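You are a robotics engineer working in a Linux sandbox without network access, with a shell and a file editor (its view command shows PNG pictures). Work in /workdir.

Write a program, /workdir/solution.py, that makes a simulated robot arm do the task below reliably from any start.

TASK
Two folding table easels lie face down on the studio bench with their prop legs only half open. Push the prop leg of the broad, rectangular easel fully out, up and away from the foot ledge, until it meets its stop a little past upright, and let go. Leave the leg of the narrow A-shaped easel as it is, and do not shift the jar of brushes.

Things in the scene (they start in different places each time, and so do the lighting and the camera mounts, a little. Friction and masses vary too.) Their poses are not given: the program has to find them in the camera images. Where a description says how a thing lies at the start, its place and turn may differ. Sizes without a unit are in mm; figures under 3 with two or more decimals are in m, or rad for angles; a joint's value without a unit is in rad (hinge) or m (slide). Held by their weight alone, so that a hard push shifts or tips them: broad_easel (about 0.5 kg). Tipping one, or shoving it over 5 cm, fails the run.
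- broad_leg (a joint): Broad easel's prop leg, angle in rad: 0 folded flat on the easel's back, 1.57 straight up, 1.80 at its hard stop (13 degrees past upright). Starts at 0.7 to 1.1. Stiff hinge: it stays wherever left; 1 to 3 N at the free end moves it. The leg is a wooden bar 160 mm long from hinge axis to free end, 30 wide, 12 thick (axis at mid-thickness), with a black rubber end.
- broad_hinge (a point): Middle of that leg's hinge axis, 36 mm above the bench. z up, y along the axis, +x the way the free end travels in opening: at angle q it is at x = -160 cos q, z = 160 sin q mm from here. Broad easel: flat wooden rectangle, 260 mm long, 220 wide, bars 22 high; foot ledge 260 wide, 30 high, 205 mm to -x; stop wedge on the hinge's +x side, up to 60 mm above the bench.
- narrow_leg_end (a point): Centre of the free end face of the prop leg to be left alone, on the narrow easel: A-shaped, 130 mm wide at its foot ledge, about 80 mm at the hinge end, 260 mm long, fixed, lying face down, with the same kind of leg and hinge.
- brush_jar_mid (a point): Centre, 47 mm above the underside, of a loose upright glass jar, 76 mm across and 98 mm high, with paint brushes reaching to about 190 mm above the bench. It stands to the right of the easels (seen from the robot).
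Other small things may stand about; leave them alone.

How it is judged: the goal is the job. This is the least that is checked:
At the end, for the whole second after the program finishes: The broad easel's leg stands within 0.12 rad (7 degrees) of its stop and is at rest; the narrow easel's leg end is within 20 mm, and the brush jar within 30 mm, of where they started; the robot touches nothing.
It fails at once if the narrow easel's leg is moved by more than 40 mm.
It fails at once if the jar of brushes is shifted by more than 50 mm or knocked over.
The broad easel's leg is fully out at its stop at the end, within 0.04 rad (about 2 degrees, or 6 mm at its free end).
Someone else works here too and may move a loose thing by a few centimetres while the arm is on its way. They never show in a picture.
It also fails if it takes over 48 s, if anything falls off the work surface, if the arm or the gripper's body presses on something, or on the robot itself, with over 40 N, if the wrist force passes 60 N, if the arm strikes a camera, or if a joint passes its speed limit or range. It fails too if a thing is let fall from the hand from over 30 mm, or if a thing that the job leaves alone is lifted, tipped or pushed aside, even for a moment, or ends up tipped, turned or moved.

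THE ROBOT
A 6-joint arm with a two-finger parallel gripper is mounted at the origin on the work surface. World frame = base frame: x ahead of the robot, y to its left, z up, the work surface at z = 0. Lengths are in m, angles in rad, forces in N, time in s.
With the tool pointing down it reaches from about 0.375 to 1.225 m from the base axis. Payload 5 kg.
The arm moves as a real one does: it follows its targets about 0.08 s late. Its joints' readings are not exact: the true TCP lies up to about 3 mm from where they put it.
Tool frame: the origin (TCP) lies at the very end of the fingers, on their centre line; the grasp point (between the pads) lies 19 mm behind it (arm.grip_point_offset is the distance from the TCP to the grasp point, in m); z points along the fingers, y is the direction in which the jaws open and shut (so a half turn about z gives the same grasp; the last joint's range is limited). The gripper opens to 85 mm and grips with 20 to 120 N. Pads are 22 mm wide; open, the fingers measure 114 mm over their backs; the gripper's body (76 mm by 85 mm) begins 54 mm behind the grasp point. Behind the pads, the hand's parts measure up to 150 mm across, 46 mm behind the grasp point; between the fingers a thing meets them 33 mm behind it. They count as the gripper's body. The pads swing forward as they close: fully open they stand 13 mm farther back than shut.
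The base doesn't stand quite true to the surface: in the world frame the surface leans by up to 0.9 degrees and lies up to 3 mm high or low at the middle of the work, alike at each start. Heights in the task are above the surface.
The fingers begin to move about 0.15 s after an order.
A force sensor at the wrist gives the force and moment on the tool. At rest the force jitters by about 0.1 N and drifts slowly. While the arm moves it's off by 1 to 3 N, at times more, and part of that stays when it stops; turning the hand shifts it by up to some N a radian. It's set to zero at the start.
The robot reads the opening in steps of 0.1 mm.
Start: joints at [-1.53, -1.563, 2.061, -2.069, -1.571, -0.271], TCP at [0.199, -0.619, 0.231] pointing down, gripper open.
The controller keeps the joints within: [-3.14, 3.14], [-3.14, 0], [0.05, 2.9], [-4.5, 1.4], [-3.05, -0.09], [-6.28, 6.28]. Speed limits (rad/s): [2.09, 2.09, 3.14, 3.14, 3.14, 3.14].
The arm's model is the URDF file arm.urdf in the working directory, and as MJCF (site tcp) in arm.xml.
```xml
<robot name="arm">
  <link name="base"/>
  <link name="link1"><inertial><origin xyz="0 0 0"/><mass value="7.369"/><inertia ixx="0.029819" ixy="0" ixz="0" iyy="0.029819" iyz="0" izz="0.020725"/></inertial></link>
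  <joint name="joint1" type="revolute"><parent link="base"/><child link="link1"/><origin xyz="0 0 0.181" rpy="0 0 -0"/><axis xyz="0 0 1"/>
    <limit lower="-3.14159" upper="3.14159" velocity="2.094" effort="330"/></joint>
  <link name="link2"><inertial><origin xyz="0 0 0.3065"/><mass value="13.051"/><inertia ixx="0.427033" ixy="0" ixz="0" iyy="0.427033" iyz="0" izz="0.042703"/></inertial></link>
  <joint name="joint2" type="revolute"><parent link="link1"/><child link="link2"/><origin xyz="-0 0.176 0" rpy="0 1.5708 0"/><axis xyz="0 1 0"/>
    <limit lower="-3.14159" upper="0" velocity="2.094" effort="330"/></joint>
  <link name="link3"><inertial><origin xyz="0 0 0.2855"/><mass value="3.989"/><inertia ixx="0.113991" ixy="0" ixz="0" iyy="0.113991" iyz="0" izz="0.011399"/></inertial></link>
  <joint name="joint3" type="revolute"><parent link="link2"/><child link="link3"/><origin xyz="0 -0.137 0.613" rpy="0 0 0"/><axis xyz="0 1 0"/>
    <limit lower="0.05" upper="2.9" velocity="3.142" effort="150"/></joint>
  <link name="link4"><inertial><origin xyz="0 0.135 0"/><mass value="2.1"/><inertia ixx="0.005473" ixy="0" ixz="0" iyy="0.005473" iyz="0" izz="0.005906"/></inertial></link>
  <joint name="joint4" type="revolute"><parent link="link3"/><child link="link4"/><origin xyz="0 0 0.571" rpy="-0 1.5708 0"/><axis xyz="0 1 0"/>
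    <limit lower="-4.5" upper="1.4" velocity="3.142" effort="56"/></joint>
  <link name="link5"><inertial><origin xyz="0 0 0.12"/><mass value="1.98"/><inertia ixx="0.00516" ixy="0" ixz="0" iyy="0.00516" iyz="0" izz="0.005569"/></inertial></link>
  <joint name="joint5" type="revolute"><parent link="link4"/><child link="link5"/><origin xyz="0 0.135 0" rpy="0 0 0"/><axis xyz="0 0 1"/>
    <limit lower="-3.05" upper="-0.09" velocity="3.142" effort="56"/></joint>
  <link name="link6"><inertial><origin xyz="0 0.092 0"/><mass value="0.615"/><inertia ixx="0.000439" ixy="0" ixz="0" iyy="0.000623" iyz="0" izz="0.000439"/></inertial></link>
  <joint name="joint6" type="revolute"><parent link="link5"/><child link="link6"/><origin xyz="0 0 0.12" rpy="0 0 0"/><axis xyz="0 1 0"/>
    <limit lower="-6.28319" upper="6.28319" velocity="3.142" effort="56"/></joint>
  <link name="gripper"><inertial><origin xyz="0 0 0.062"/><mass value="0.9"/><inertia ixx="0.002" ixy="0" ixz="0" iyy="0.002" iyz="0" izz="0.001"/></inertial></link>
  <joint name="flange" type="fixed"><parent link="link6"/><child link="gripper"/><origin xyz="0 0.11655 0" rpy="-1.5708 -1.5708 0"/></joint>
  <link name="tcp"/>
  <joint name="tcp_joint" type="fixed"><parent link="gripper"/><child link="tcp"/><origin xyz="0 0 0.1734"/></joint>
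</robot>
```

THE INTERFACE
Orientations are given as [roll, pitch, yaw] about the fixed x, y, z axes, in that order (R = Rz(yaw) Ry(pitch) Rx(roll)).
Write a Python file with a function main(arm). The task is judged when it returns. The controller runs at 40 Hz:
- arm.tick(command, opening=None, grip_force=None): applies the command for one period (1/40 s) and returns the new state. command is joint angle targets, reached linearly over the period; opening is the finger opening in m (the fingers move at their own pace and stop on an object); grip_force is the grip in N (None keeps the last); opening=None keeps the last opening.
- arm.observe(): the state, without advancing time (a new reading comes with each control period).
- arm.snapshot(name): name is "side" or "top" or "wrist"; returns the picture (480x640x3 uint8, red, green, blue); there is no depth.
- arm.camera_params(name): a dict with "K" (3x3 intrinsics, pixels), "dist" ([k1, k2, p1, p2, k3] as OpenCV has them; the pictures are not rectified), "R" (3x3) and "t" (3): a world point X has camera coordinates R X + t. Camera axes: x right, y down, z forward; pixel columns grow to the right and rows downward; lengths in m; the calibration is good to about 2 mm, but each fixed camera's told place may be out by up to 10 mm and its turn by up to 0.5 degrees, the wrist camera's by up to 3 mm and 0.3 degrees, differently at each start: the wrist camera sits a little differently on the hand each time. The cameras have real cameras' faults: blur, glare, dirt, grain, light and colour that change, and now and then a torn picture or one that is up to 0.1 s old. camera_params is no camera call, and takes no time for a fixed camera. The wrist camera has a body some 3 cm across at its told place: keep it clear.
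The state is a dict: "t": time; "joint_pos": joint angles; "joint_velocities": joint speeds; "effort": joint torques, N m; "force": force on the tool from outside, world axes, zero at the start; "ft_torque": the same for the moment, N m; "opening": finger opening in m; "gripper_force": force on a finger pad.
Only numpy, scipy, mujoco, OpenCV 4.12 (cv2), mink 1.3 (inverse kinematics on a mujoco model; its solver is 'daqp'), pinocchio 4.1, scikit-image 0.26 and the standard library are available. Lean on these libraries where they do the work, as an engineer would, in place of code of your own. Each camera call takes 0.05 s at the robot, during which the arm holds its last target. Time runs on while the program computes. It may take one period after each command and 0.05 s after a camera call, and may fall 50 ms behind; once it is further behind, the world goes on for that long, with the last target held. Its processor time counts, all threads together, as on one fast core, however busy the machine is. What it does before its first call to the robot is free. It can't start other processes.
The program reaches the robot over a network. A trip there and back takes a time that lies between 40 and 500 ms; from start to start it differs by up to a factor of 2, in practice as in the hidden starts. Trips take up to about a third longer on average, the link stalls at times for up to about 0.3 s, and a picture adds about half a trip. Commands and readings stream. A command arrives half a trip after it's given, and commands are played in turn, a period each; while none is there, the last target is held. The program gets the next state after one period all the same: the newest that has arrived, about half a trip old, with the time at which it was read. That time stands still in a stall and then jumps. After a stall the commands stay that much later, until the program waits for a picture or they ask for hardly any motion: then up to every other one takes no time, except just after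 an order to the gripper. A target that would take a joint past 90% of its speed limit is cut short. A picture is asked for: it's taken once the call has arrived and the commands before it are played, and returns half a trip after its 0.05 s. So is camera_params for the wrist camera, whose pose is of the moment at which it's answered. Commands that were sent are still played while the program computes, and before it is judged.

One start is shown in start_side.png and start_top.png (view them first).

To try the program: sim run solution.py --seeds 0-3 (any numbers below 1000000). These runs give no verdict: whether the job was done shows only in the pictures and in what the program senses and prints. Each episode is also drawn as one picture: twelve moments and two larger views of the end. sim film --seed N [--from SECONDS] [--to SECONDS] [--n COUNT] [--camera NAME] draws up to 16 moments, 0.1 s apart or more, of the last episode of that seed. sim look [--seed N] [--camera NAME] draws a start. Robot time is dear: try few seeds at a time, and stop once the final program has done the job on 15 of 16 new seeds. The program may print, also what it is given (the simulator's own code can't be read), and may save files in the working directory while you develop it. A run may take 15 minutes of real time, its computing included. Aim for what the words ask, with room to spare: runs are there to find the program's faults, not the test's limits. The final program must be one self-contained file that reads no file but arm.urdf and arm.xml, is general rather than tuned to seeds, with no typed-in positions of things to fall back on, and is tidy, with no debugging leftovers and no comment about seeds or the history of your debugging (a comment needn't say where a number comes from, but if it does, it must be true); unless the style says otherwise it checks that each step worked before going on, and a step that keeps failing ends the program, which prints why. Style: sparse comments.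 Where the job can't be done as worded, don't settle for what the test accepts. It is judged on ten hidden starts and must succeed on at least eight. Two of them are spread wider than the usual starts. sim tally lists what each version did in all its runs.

View /workdir/start_side.png

View /workdir/start_top.png

```bash
cd /workdir; ls -la; cat arm.xml; sim --help; nproc
```

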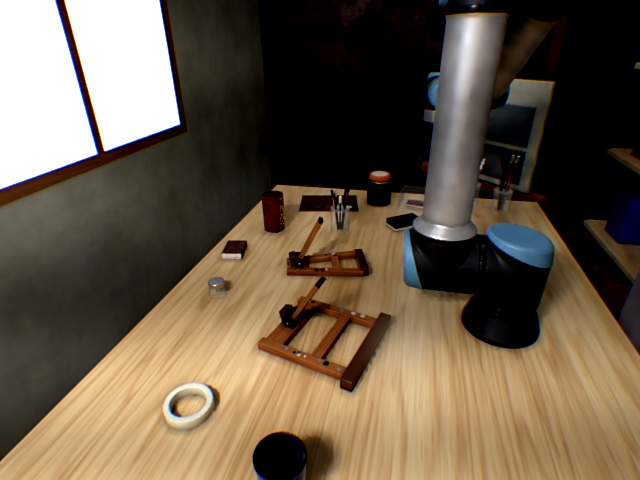

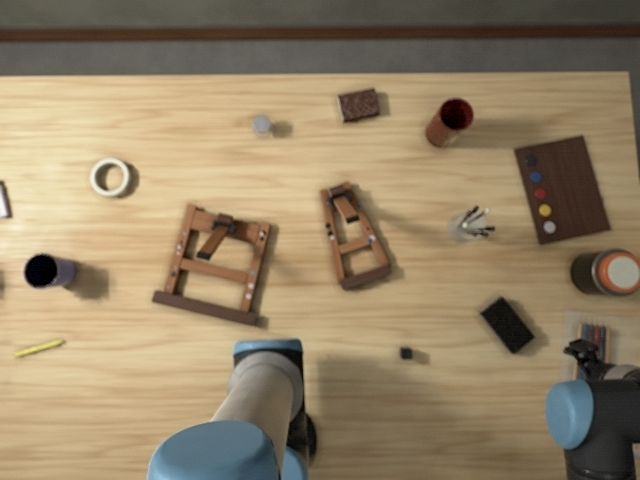

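```text
total 676
drwxr-xr-x  3 agent agent   4096 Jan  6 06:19 .
drwxr-xr-x 23 root  root    4096 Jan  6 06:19 ..
-rw-r--r--  1 agent agent   2861 Jan  1  1970 arm.urdf
-rw-r--r--  1 agent agent   1916 Jan  1  1970 arm.xml
drwxr-xr-x  2 agent agent   4096 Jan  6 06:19 pics
-rw-r--r--  1 agent agent 291483 Jan  1  1970 start_side.png
-rw-r--r--  1 agent agent 374839 Jan  1  1970 start_top.png
<mujoco model="arm">
  <compiler angle="radian" eulerseq="XYZ"/>
  <worldbody>
    <body name="link1" pos="0 0 0.181" euler="0 0 -0">
      <joint name="joint1" axis="0 0 1" range="-3.14159 3.14159" armature="7.38"/>
      <inertial pos="0 0 0" mass="7.369" fullinertia="0.029819 0.029819 0.020725 0 0 0"/>
      <body name="link2" pos="-0 0.176 0" euler="0 1.5708 0">
        <joint name="joint2" axis="0 1 0" range="-3.14159 0" armature="7.38"/>
        <inertial pos="0 0 0.3065" mass="13.051" fullinertia="0.427033 0.427033 0.042703 0 0 0"/>
        <body name="link3" pos="0 -0.137 0.613" euler="0 0 0">
          <joint name="joint3" axis="0 1 0" range="0.05 2.9" armature="2.77"/>
          <inertial pos="0 0 0.2855" mass="3.989" fullinertia="0.113991 0.113991 0.011399 0 0 0"/>
          <body name="link4" pos="0 0 0.571" euler="-0 1.5708 0">
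            <joint name="joint4" axis="0 1 0" range="-4.5 1.4" armature="0.847"/>
            <inertial pos="0 0.135 0" mass="2.1" fullinertia="0.005473 0.005473 0.005906 0 0 0"/>
            <body name="link5" pos="0 0.135 0" euler="0 0 0">
              <joint name="joint5" axis="0 0 1" range="-3.05 -0.09" armature="0.839"/>
              <inertial pos="0 0 0.12" mass="1.98" fullinertia="0.00516 0.00516 0.005569 0 0 0"/>
              <body name="link6" pos="0 0 0.12" euler="0 0 0">
                <joint name="joint6" axis="0 1 0" range="-6.28319 6.28319" armature="0.833"/>
                <inertial pos="0 0.092 0" mass="0.615" fullinertia="0.000439 0.000623 0.000439 0 0 0"/>
                <body name="gripper" pos="0 0.11655 0" euler="-1.5708 -1.5708 0">
                  <inertial pos="0 0 0.062" mass="0.9" diaginertia="0.002 0.002 0.001"/>
                  <site name="tcp" pos="0 0 0.1734"/>
                </body>
              </body>
            </body>
          </body>
        </body>
      </body>
    </body>
  </worldbody>
</mujoco>usage: sim [-h] {run,look,film,tally} ...

positional arguments:
  {run,look,film,tally}

options:
  -h, --help            show this help message and exit
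4
```

```bash
cd /workdir; sim run --help; sim look --help; sim film --help; for s in 1 2 3 4 5 6; do sim look --seed $s --camera top; done; ls pics; which python python3; python3 -c "import cv2,mujoco,mink;print(cv2.__version__)"
```

```text
usage: sim run [-h] [--seeds SEEDS] [--film] program

positional arguments:
  program

options:
  -h, --help     show this help message and exit
  --seeds SEEDS
  --film
usage: sim look [-h] [--seed SEED] [--camera CAMERA]

options:
  -h, --help       show this help message and exit
  --seed SEED
  --camera CAMERA
usage: sim film [-h] [--seed SEED] [--from START] [--to STOP] [--n N]
                [--camera CAMERA]

options:
  -h, --help       show this help message and exit
  --seed SEED
  --from START
  --to STOP
  --n N
  --camera CAMERA
picture: /workdir/pics/look_1.png
picture: /workdir/pics/look_2.png
picture: /workdir/pics/look_3.png
picture: /workdir/pics/look_4.png
picture: /workdir/pics/look_5.png
picture: /workdir/pics/look_6.png
look_1.png
look_2.png
look_3.png
look_4.png
look_5.png
look_6.png
/bin/python
/bin/python3
4.12.0
```

```bash
cd /workdir; for s in 7 8 9 10 11 12; do sim look --seed $s --camera top >/dev/null; done; python -c "
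import cv2,numpy as np
ims=[cv2.imread(f'pics/look_{i}.png') for i in range(1,13)]
print(ims[0].shape)
cv2.imwrite('m.png',np.vstack([np.hstack(ims[i:i+3]) for i in range(0,12,3)]))"
```

View /workdir/m.png

```text
(480, 640, 3)
```

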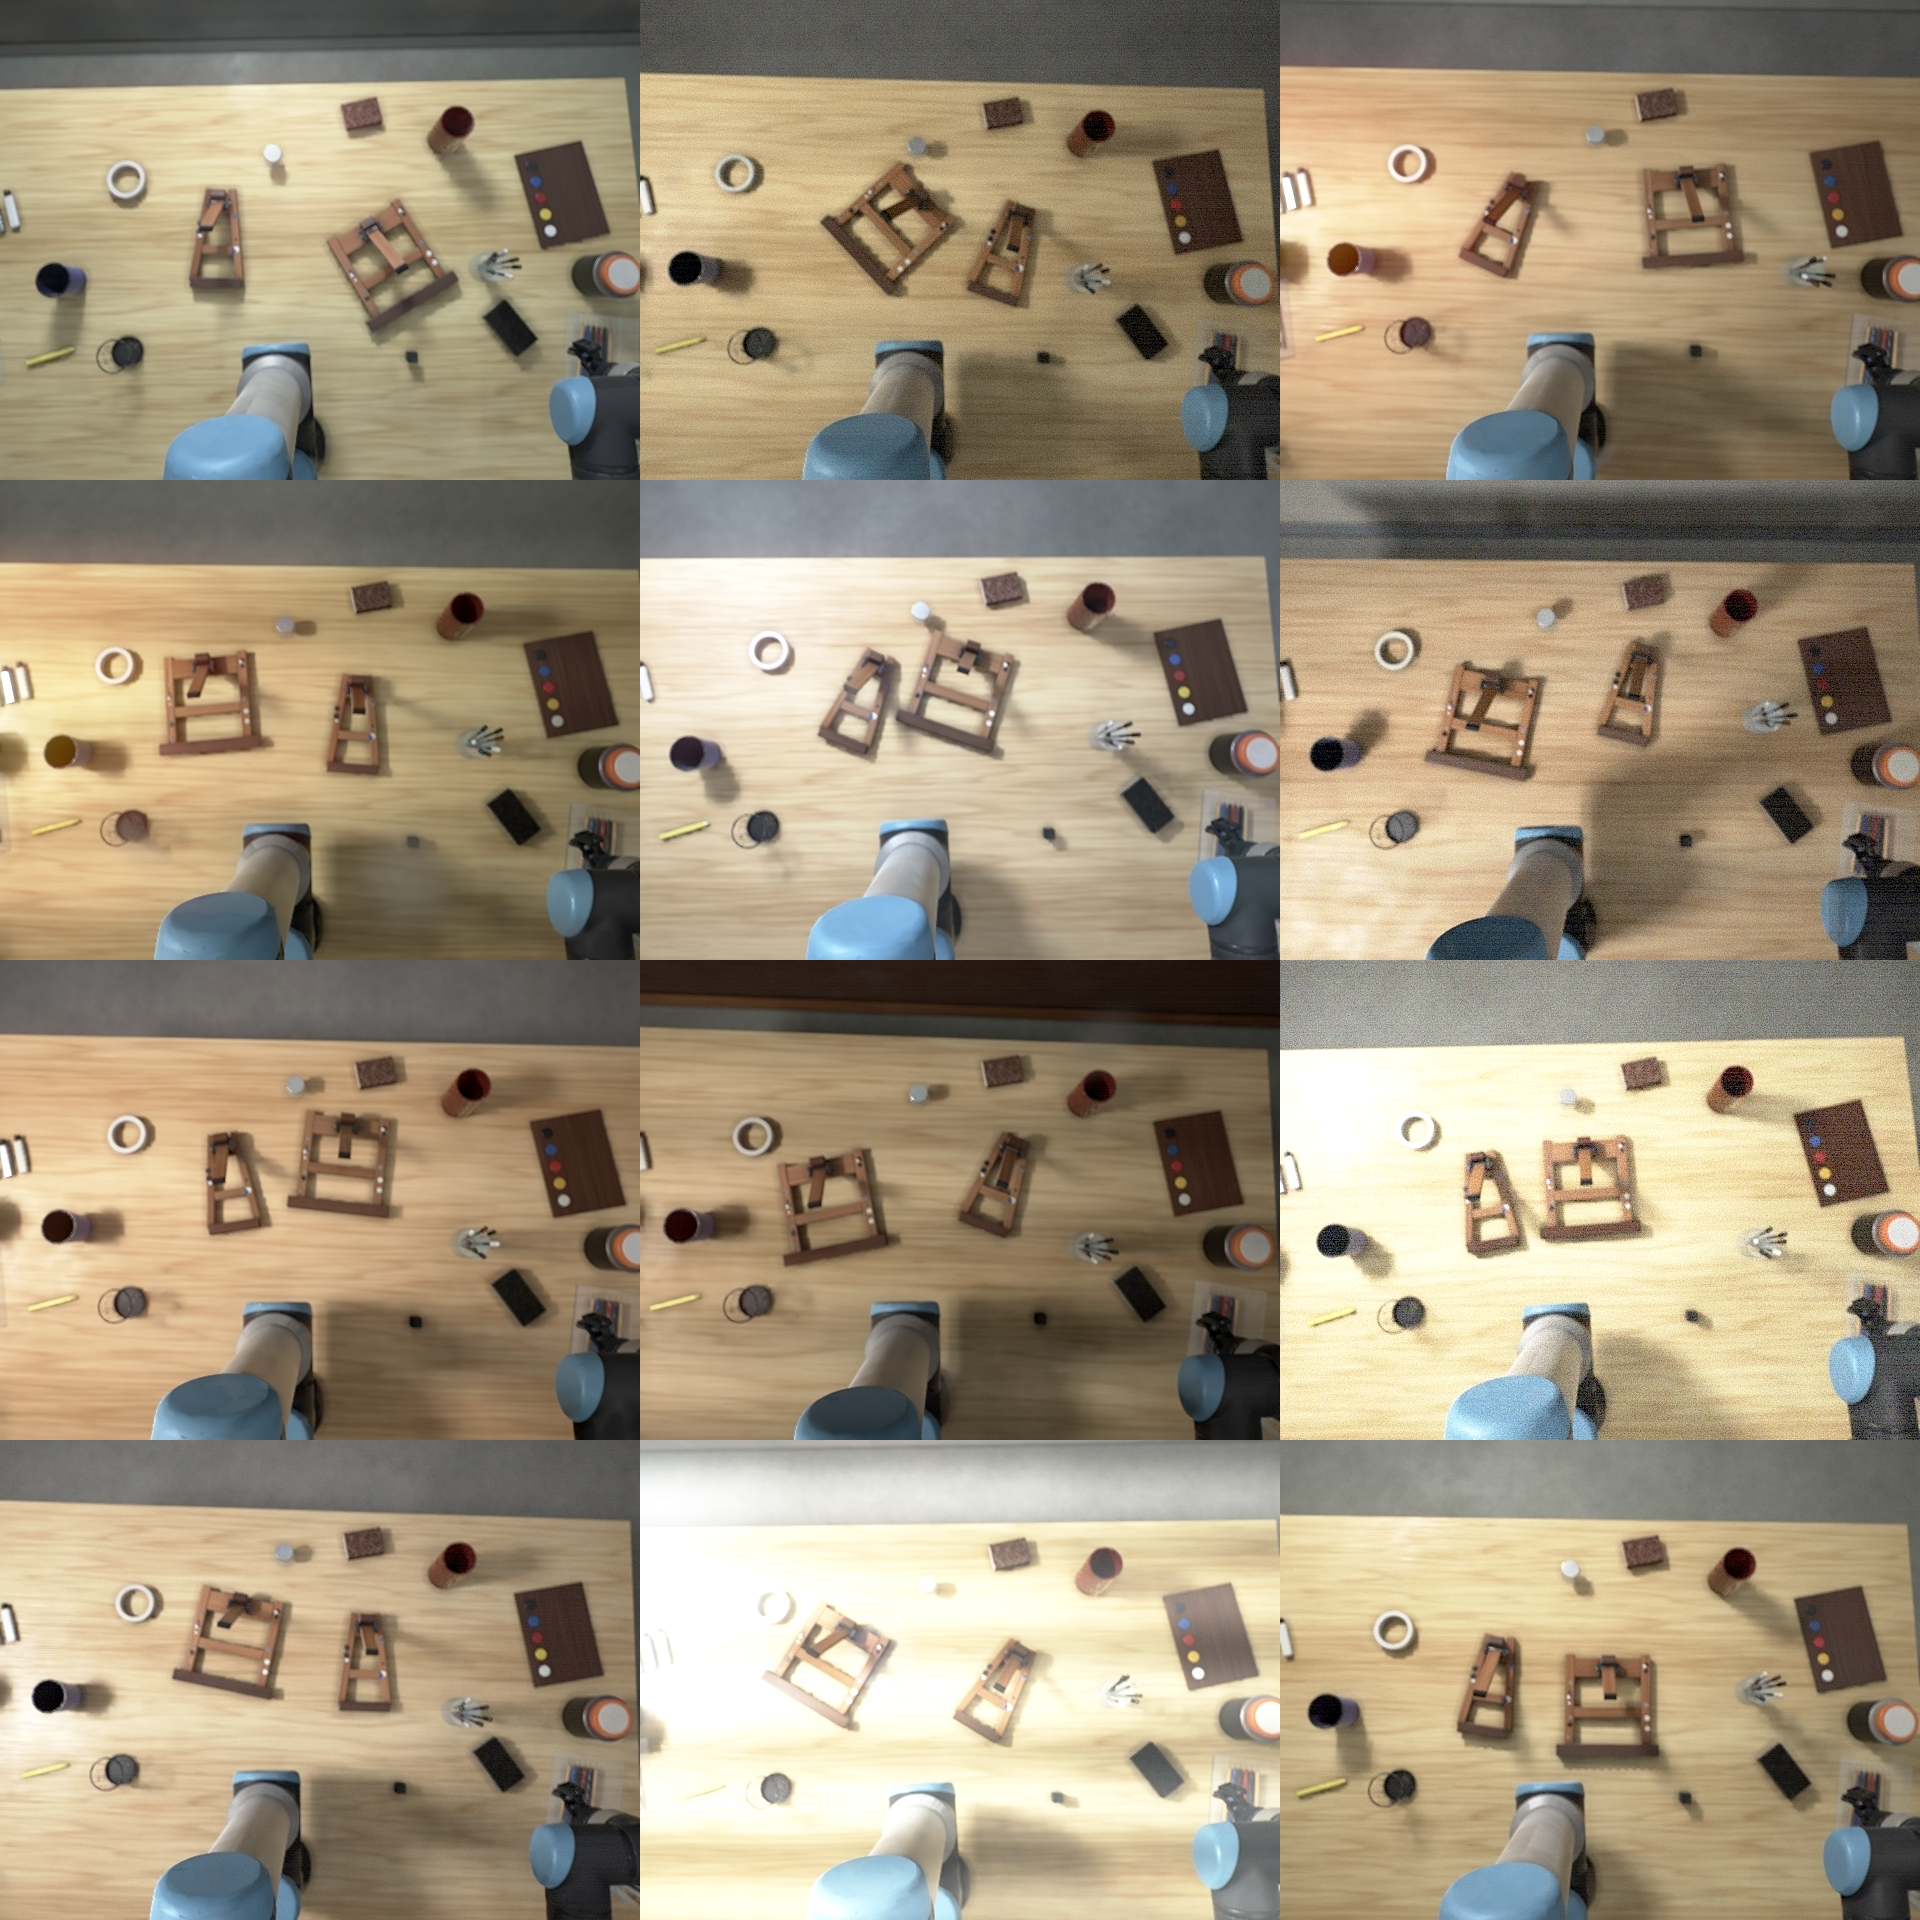

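```bash
cd /workdir; mkdir -p data; cat > p0.py <<'E'
import numpy as np, cv2, pickle, time
def main(arm):
    s=arm.observe(); print(s)
    out={}
    for n in ['top','side','wrist']:
        im=arm.snapshot(n); p=arm.camera_params(n); out[n]=(im,p)
        R=np.array(p['R']);t=np.array(p['t'])
        print(n,p,'pos',-R.T@t, arm.observe()['t'])
    out['s']=arm.observe()
    print(arm.grip_point_offset,[a for a in dir(arm) if a[0]!='_'])
    pickle.dump(out,open('data/p0.pkl','wb'))
    cv2.imwrite('data/w0.png',out['wrist'][0][...,::-1])
E
sim run p0.py --seeds 1
python -c "
import mujoco,numpy as np,pickle
np.set_printoptions(precision=4,suppress=True)
o=pickle.load(open('data/p0.pkl','rb'))
m=mujoco.MjModel.from_xml_path('arm.xml');d=mujoco.MjData(m);d.qpos[:]=o['s']['joint_pos'];mujoco.mj_forward(m,d)
Rt=d.site_xmat[0].reshape(3,3);pt=d.site_xpos[0];print(Rt,pt)
p=o['wrist'][1];R=np.array(p['R']);t=np.array(p['t']);print(Rt.T@R.T,Rt.T@(-R.T@t-pt))
"
```

View /workdir/data/w0.png

```text
seed 1: ran (2.48 s, 0.13 s of it while the program computed)
  peaks (forces smoothed over 0.04 s; joint_speed as a share of its limit): {'wrist_N': 0.04, 'joint_speed': 0.0}
  printed:
    {'t': 0.0, 'joint_pos': array([-1.52999792, -1.56329449,  2.061202  , -2.06880801, -1.57079585,
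           -0.27099431]), 'joint_velocities': array([-4.13544415e-04,  6.52008872e-04, -2.87457570e-03, -2.72617123e-05,
            3.62657909e-03,  2.47634551e-03]), 'effort': array([-2.58302837e-02, -4.16488523e+01, -4.16516495e+01, -4.17175718e+00,
            5.60988602e-02,  3.99496792e-02]), 'force': array([0., 0., 0.]), 'ft_torque': array([0.00930397, 0.00620229, 0.00350584]), 'gripper_force': 0.0, 'opening': 0.08541}
    top {'K': array([[493.69,   0.  , 316.42],
           [  0.  , 493.69, 217.2 ],
           [  0.  ,   0.  ,   1.  ]]), 'dist': array([0., 0., 0., 0., 0.]), 'R': array([[-0.01988597, -0.99971225, -0.01341521],
           [-0.98967906,  0.02158743, -0.14166628],
           [ 0.14191512,  0.01045958, -0.98982357]]), 't': array([-0.05901586,  0.55747009,  1.22901926])} pos [ 0.37612648 -0.08388825  1.29469523] 0.3333
    side {'K': array([[393.66,   0.  , 311.07],
           [  0.  , 392.64, 241.75],
           [  0.  ,   0.  ,   1.  ]]), 'dist': array([-0.05142,  0.05377, -0.00019,  0.00067, -0.01749]), 'R': array([[-0.96242166, -0.27109644, -0.01585134],
           [-0.11594981,  0.46301497, -0.87873362],
           [ 0.24556096, -0.84387431, -0.47704922]]), 't': array([0.50505426, 0.22367965, 1.02177789])} pos [0.26110201 0.8956035  0.69199896] 0.6167
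    wrist {'K': array([[433.4 ,   0.  , 321.05],
           [  0.  , 433.4 , 251.25],
           [  0.  ,   0.  ,   1.  ]]), 'dist': array([0.1588, 0.    , 0.    , 0.    , 0.    ]), 'R': array([[-9.51327359e-01, -3.08182016e-01,  3.16393476e-04],
           [-2.95611374e-01,  9.12812297e-01,  2.81758097e-01],
           [-8.71215864e-02,  2.67950657e-01, -9.59485422e-01]]), 't': array([-0.0014783 ,  0.58686444,  0.56370126])} pos [ 0.22118801 -0.68719679  0.3755098 ] 1.1
    0.0187 ['PlanningError', 'camera_params', 'grip_point_offset', 'observe', 'snapshot', 'tick']
1 run
[[ 0.3068 -0.9518 -0.    ]
 [-0.9518 -0.3068 -0.0001]
 [ 0.0001  0.     -1.    ]] [ 0.1994 -0.6187  0.2313]
[[ 0.0015 -0.9595 -0.2818]
 [ 1.      0.0014  0.0007]
 [-0.0003 -0.2818  0.9595]] [ 0.0719  0.0003 -0.1442]
```

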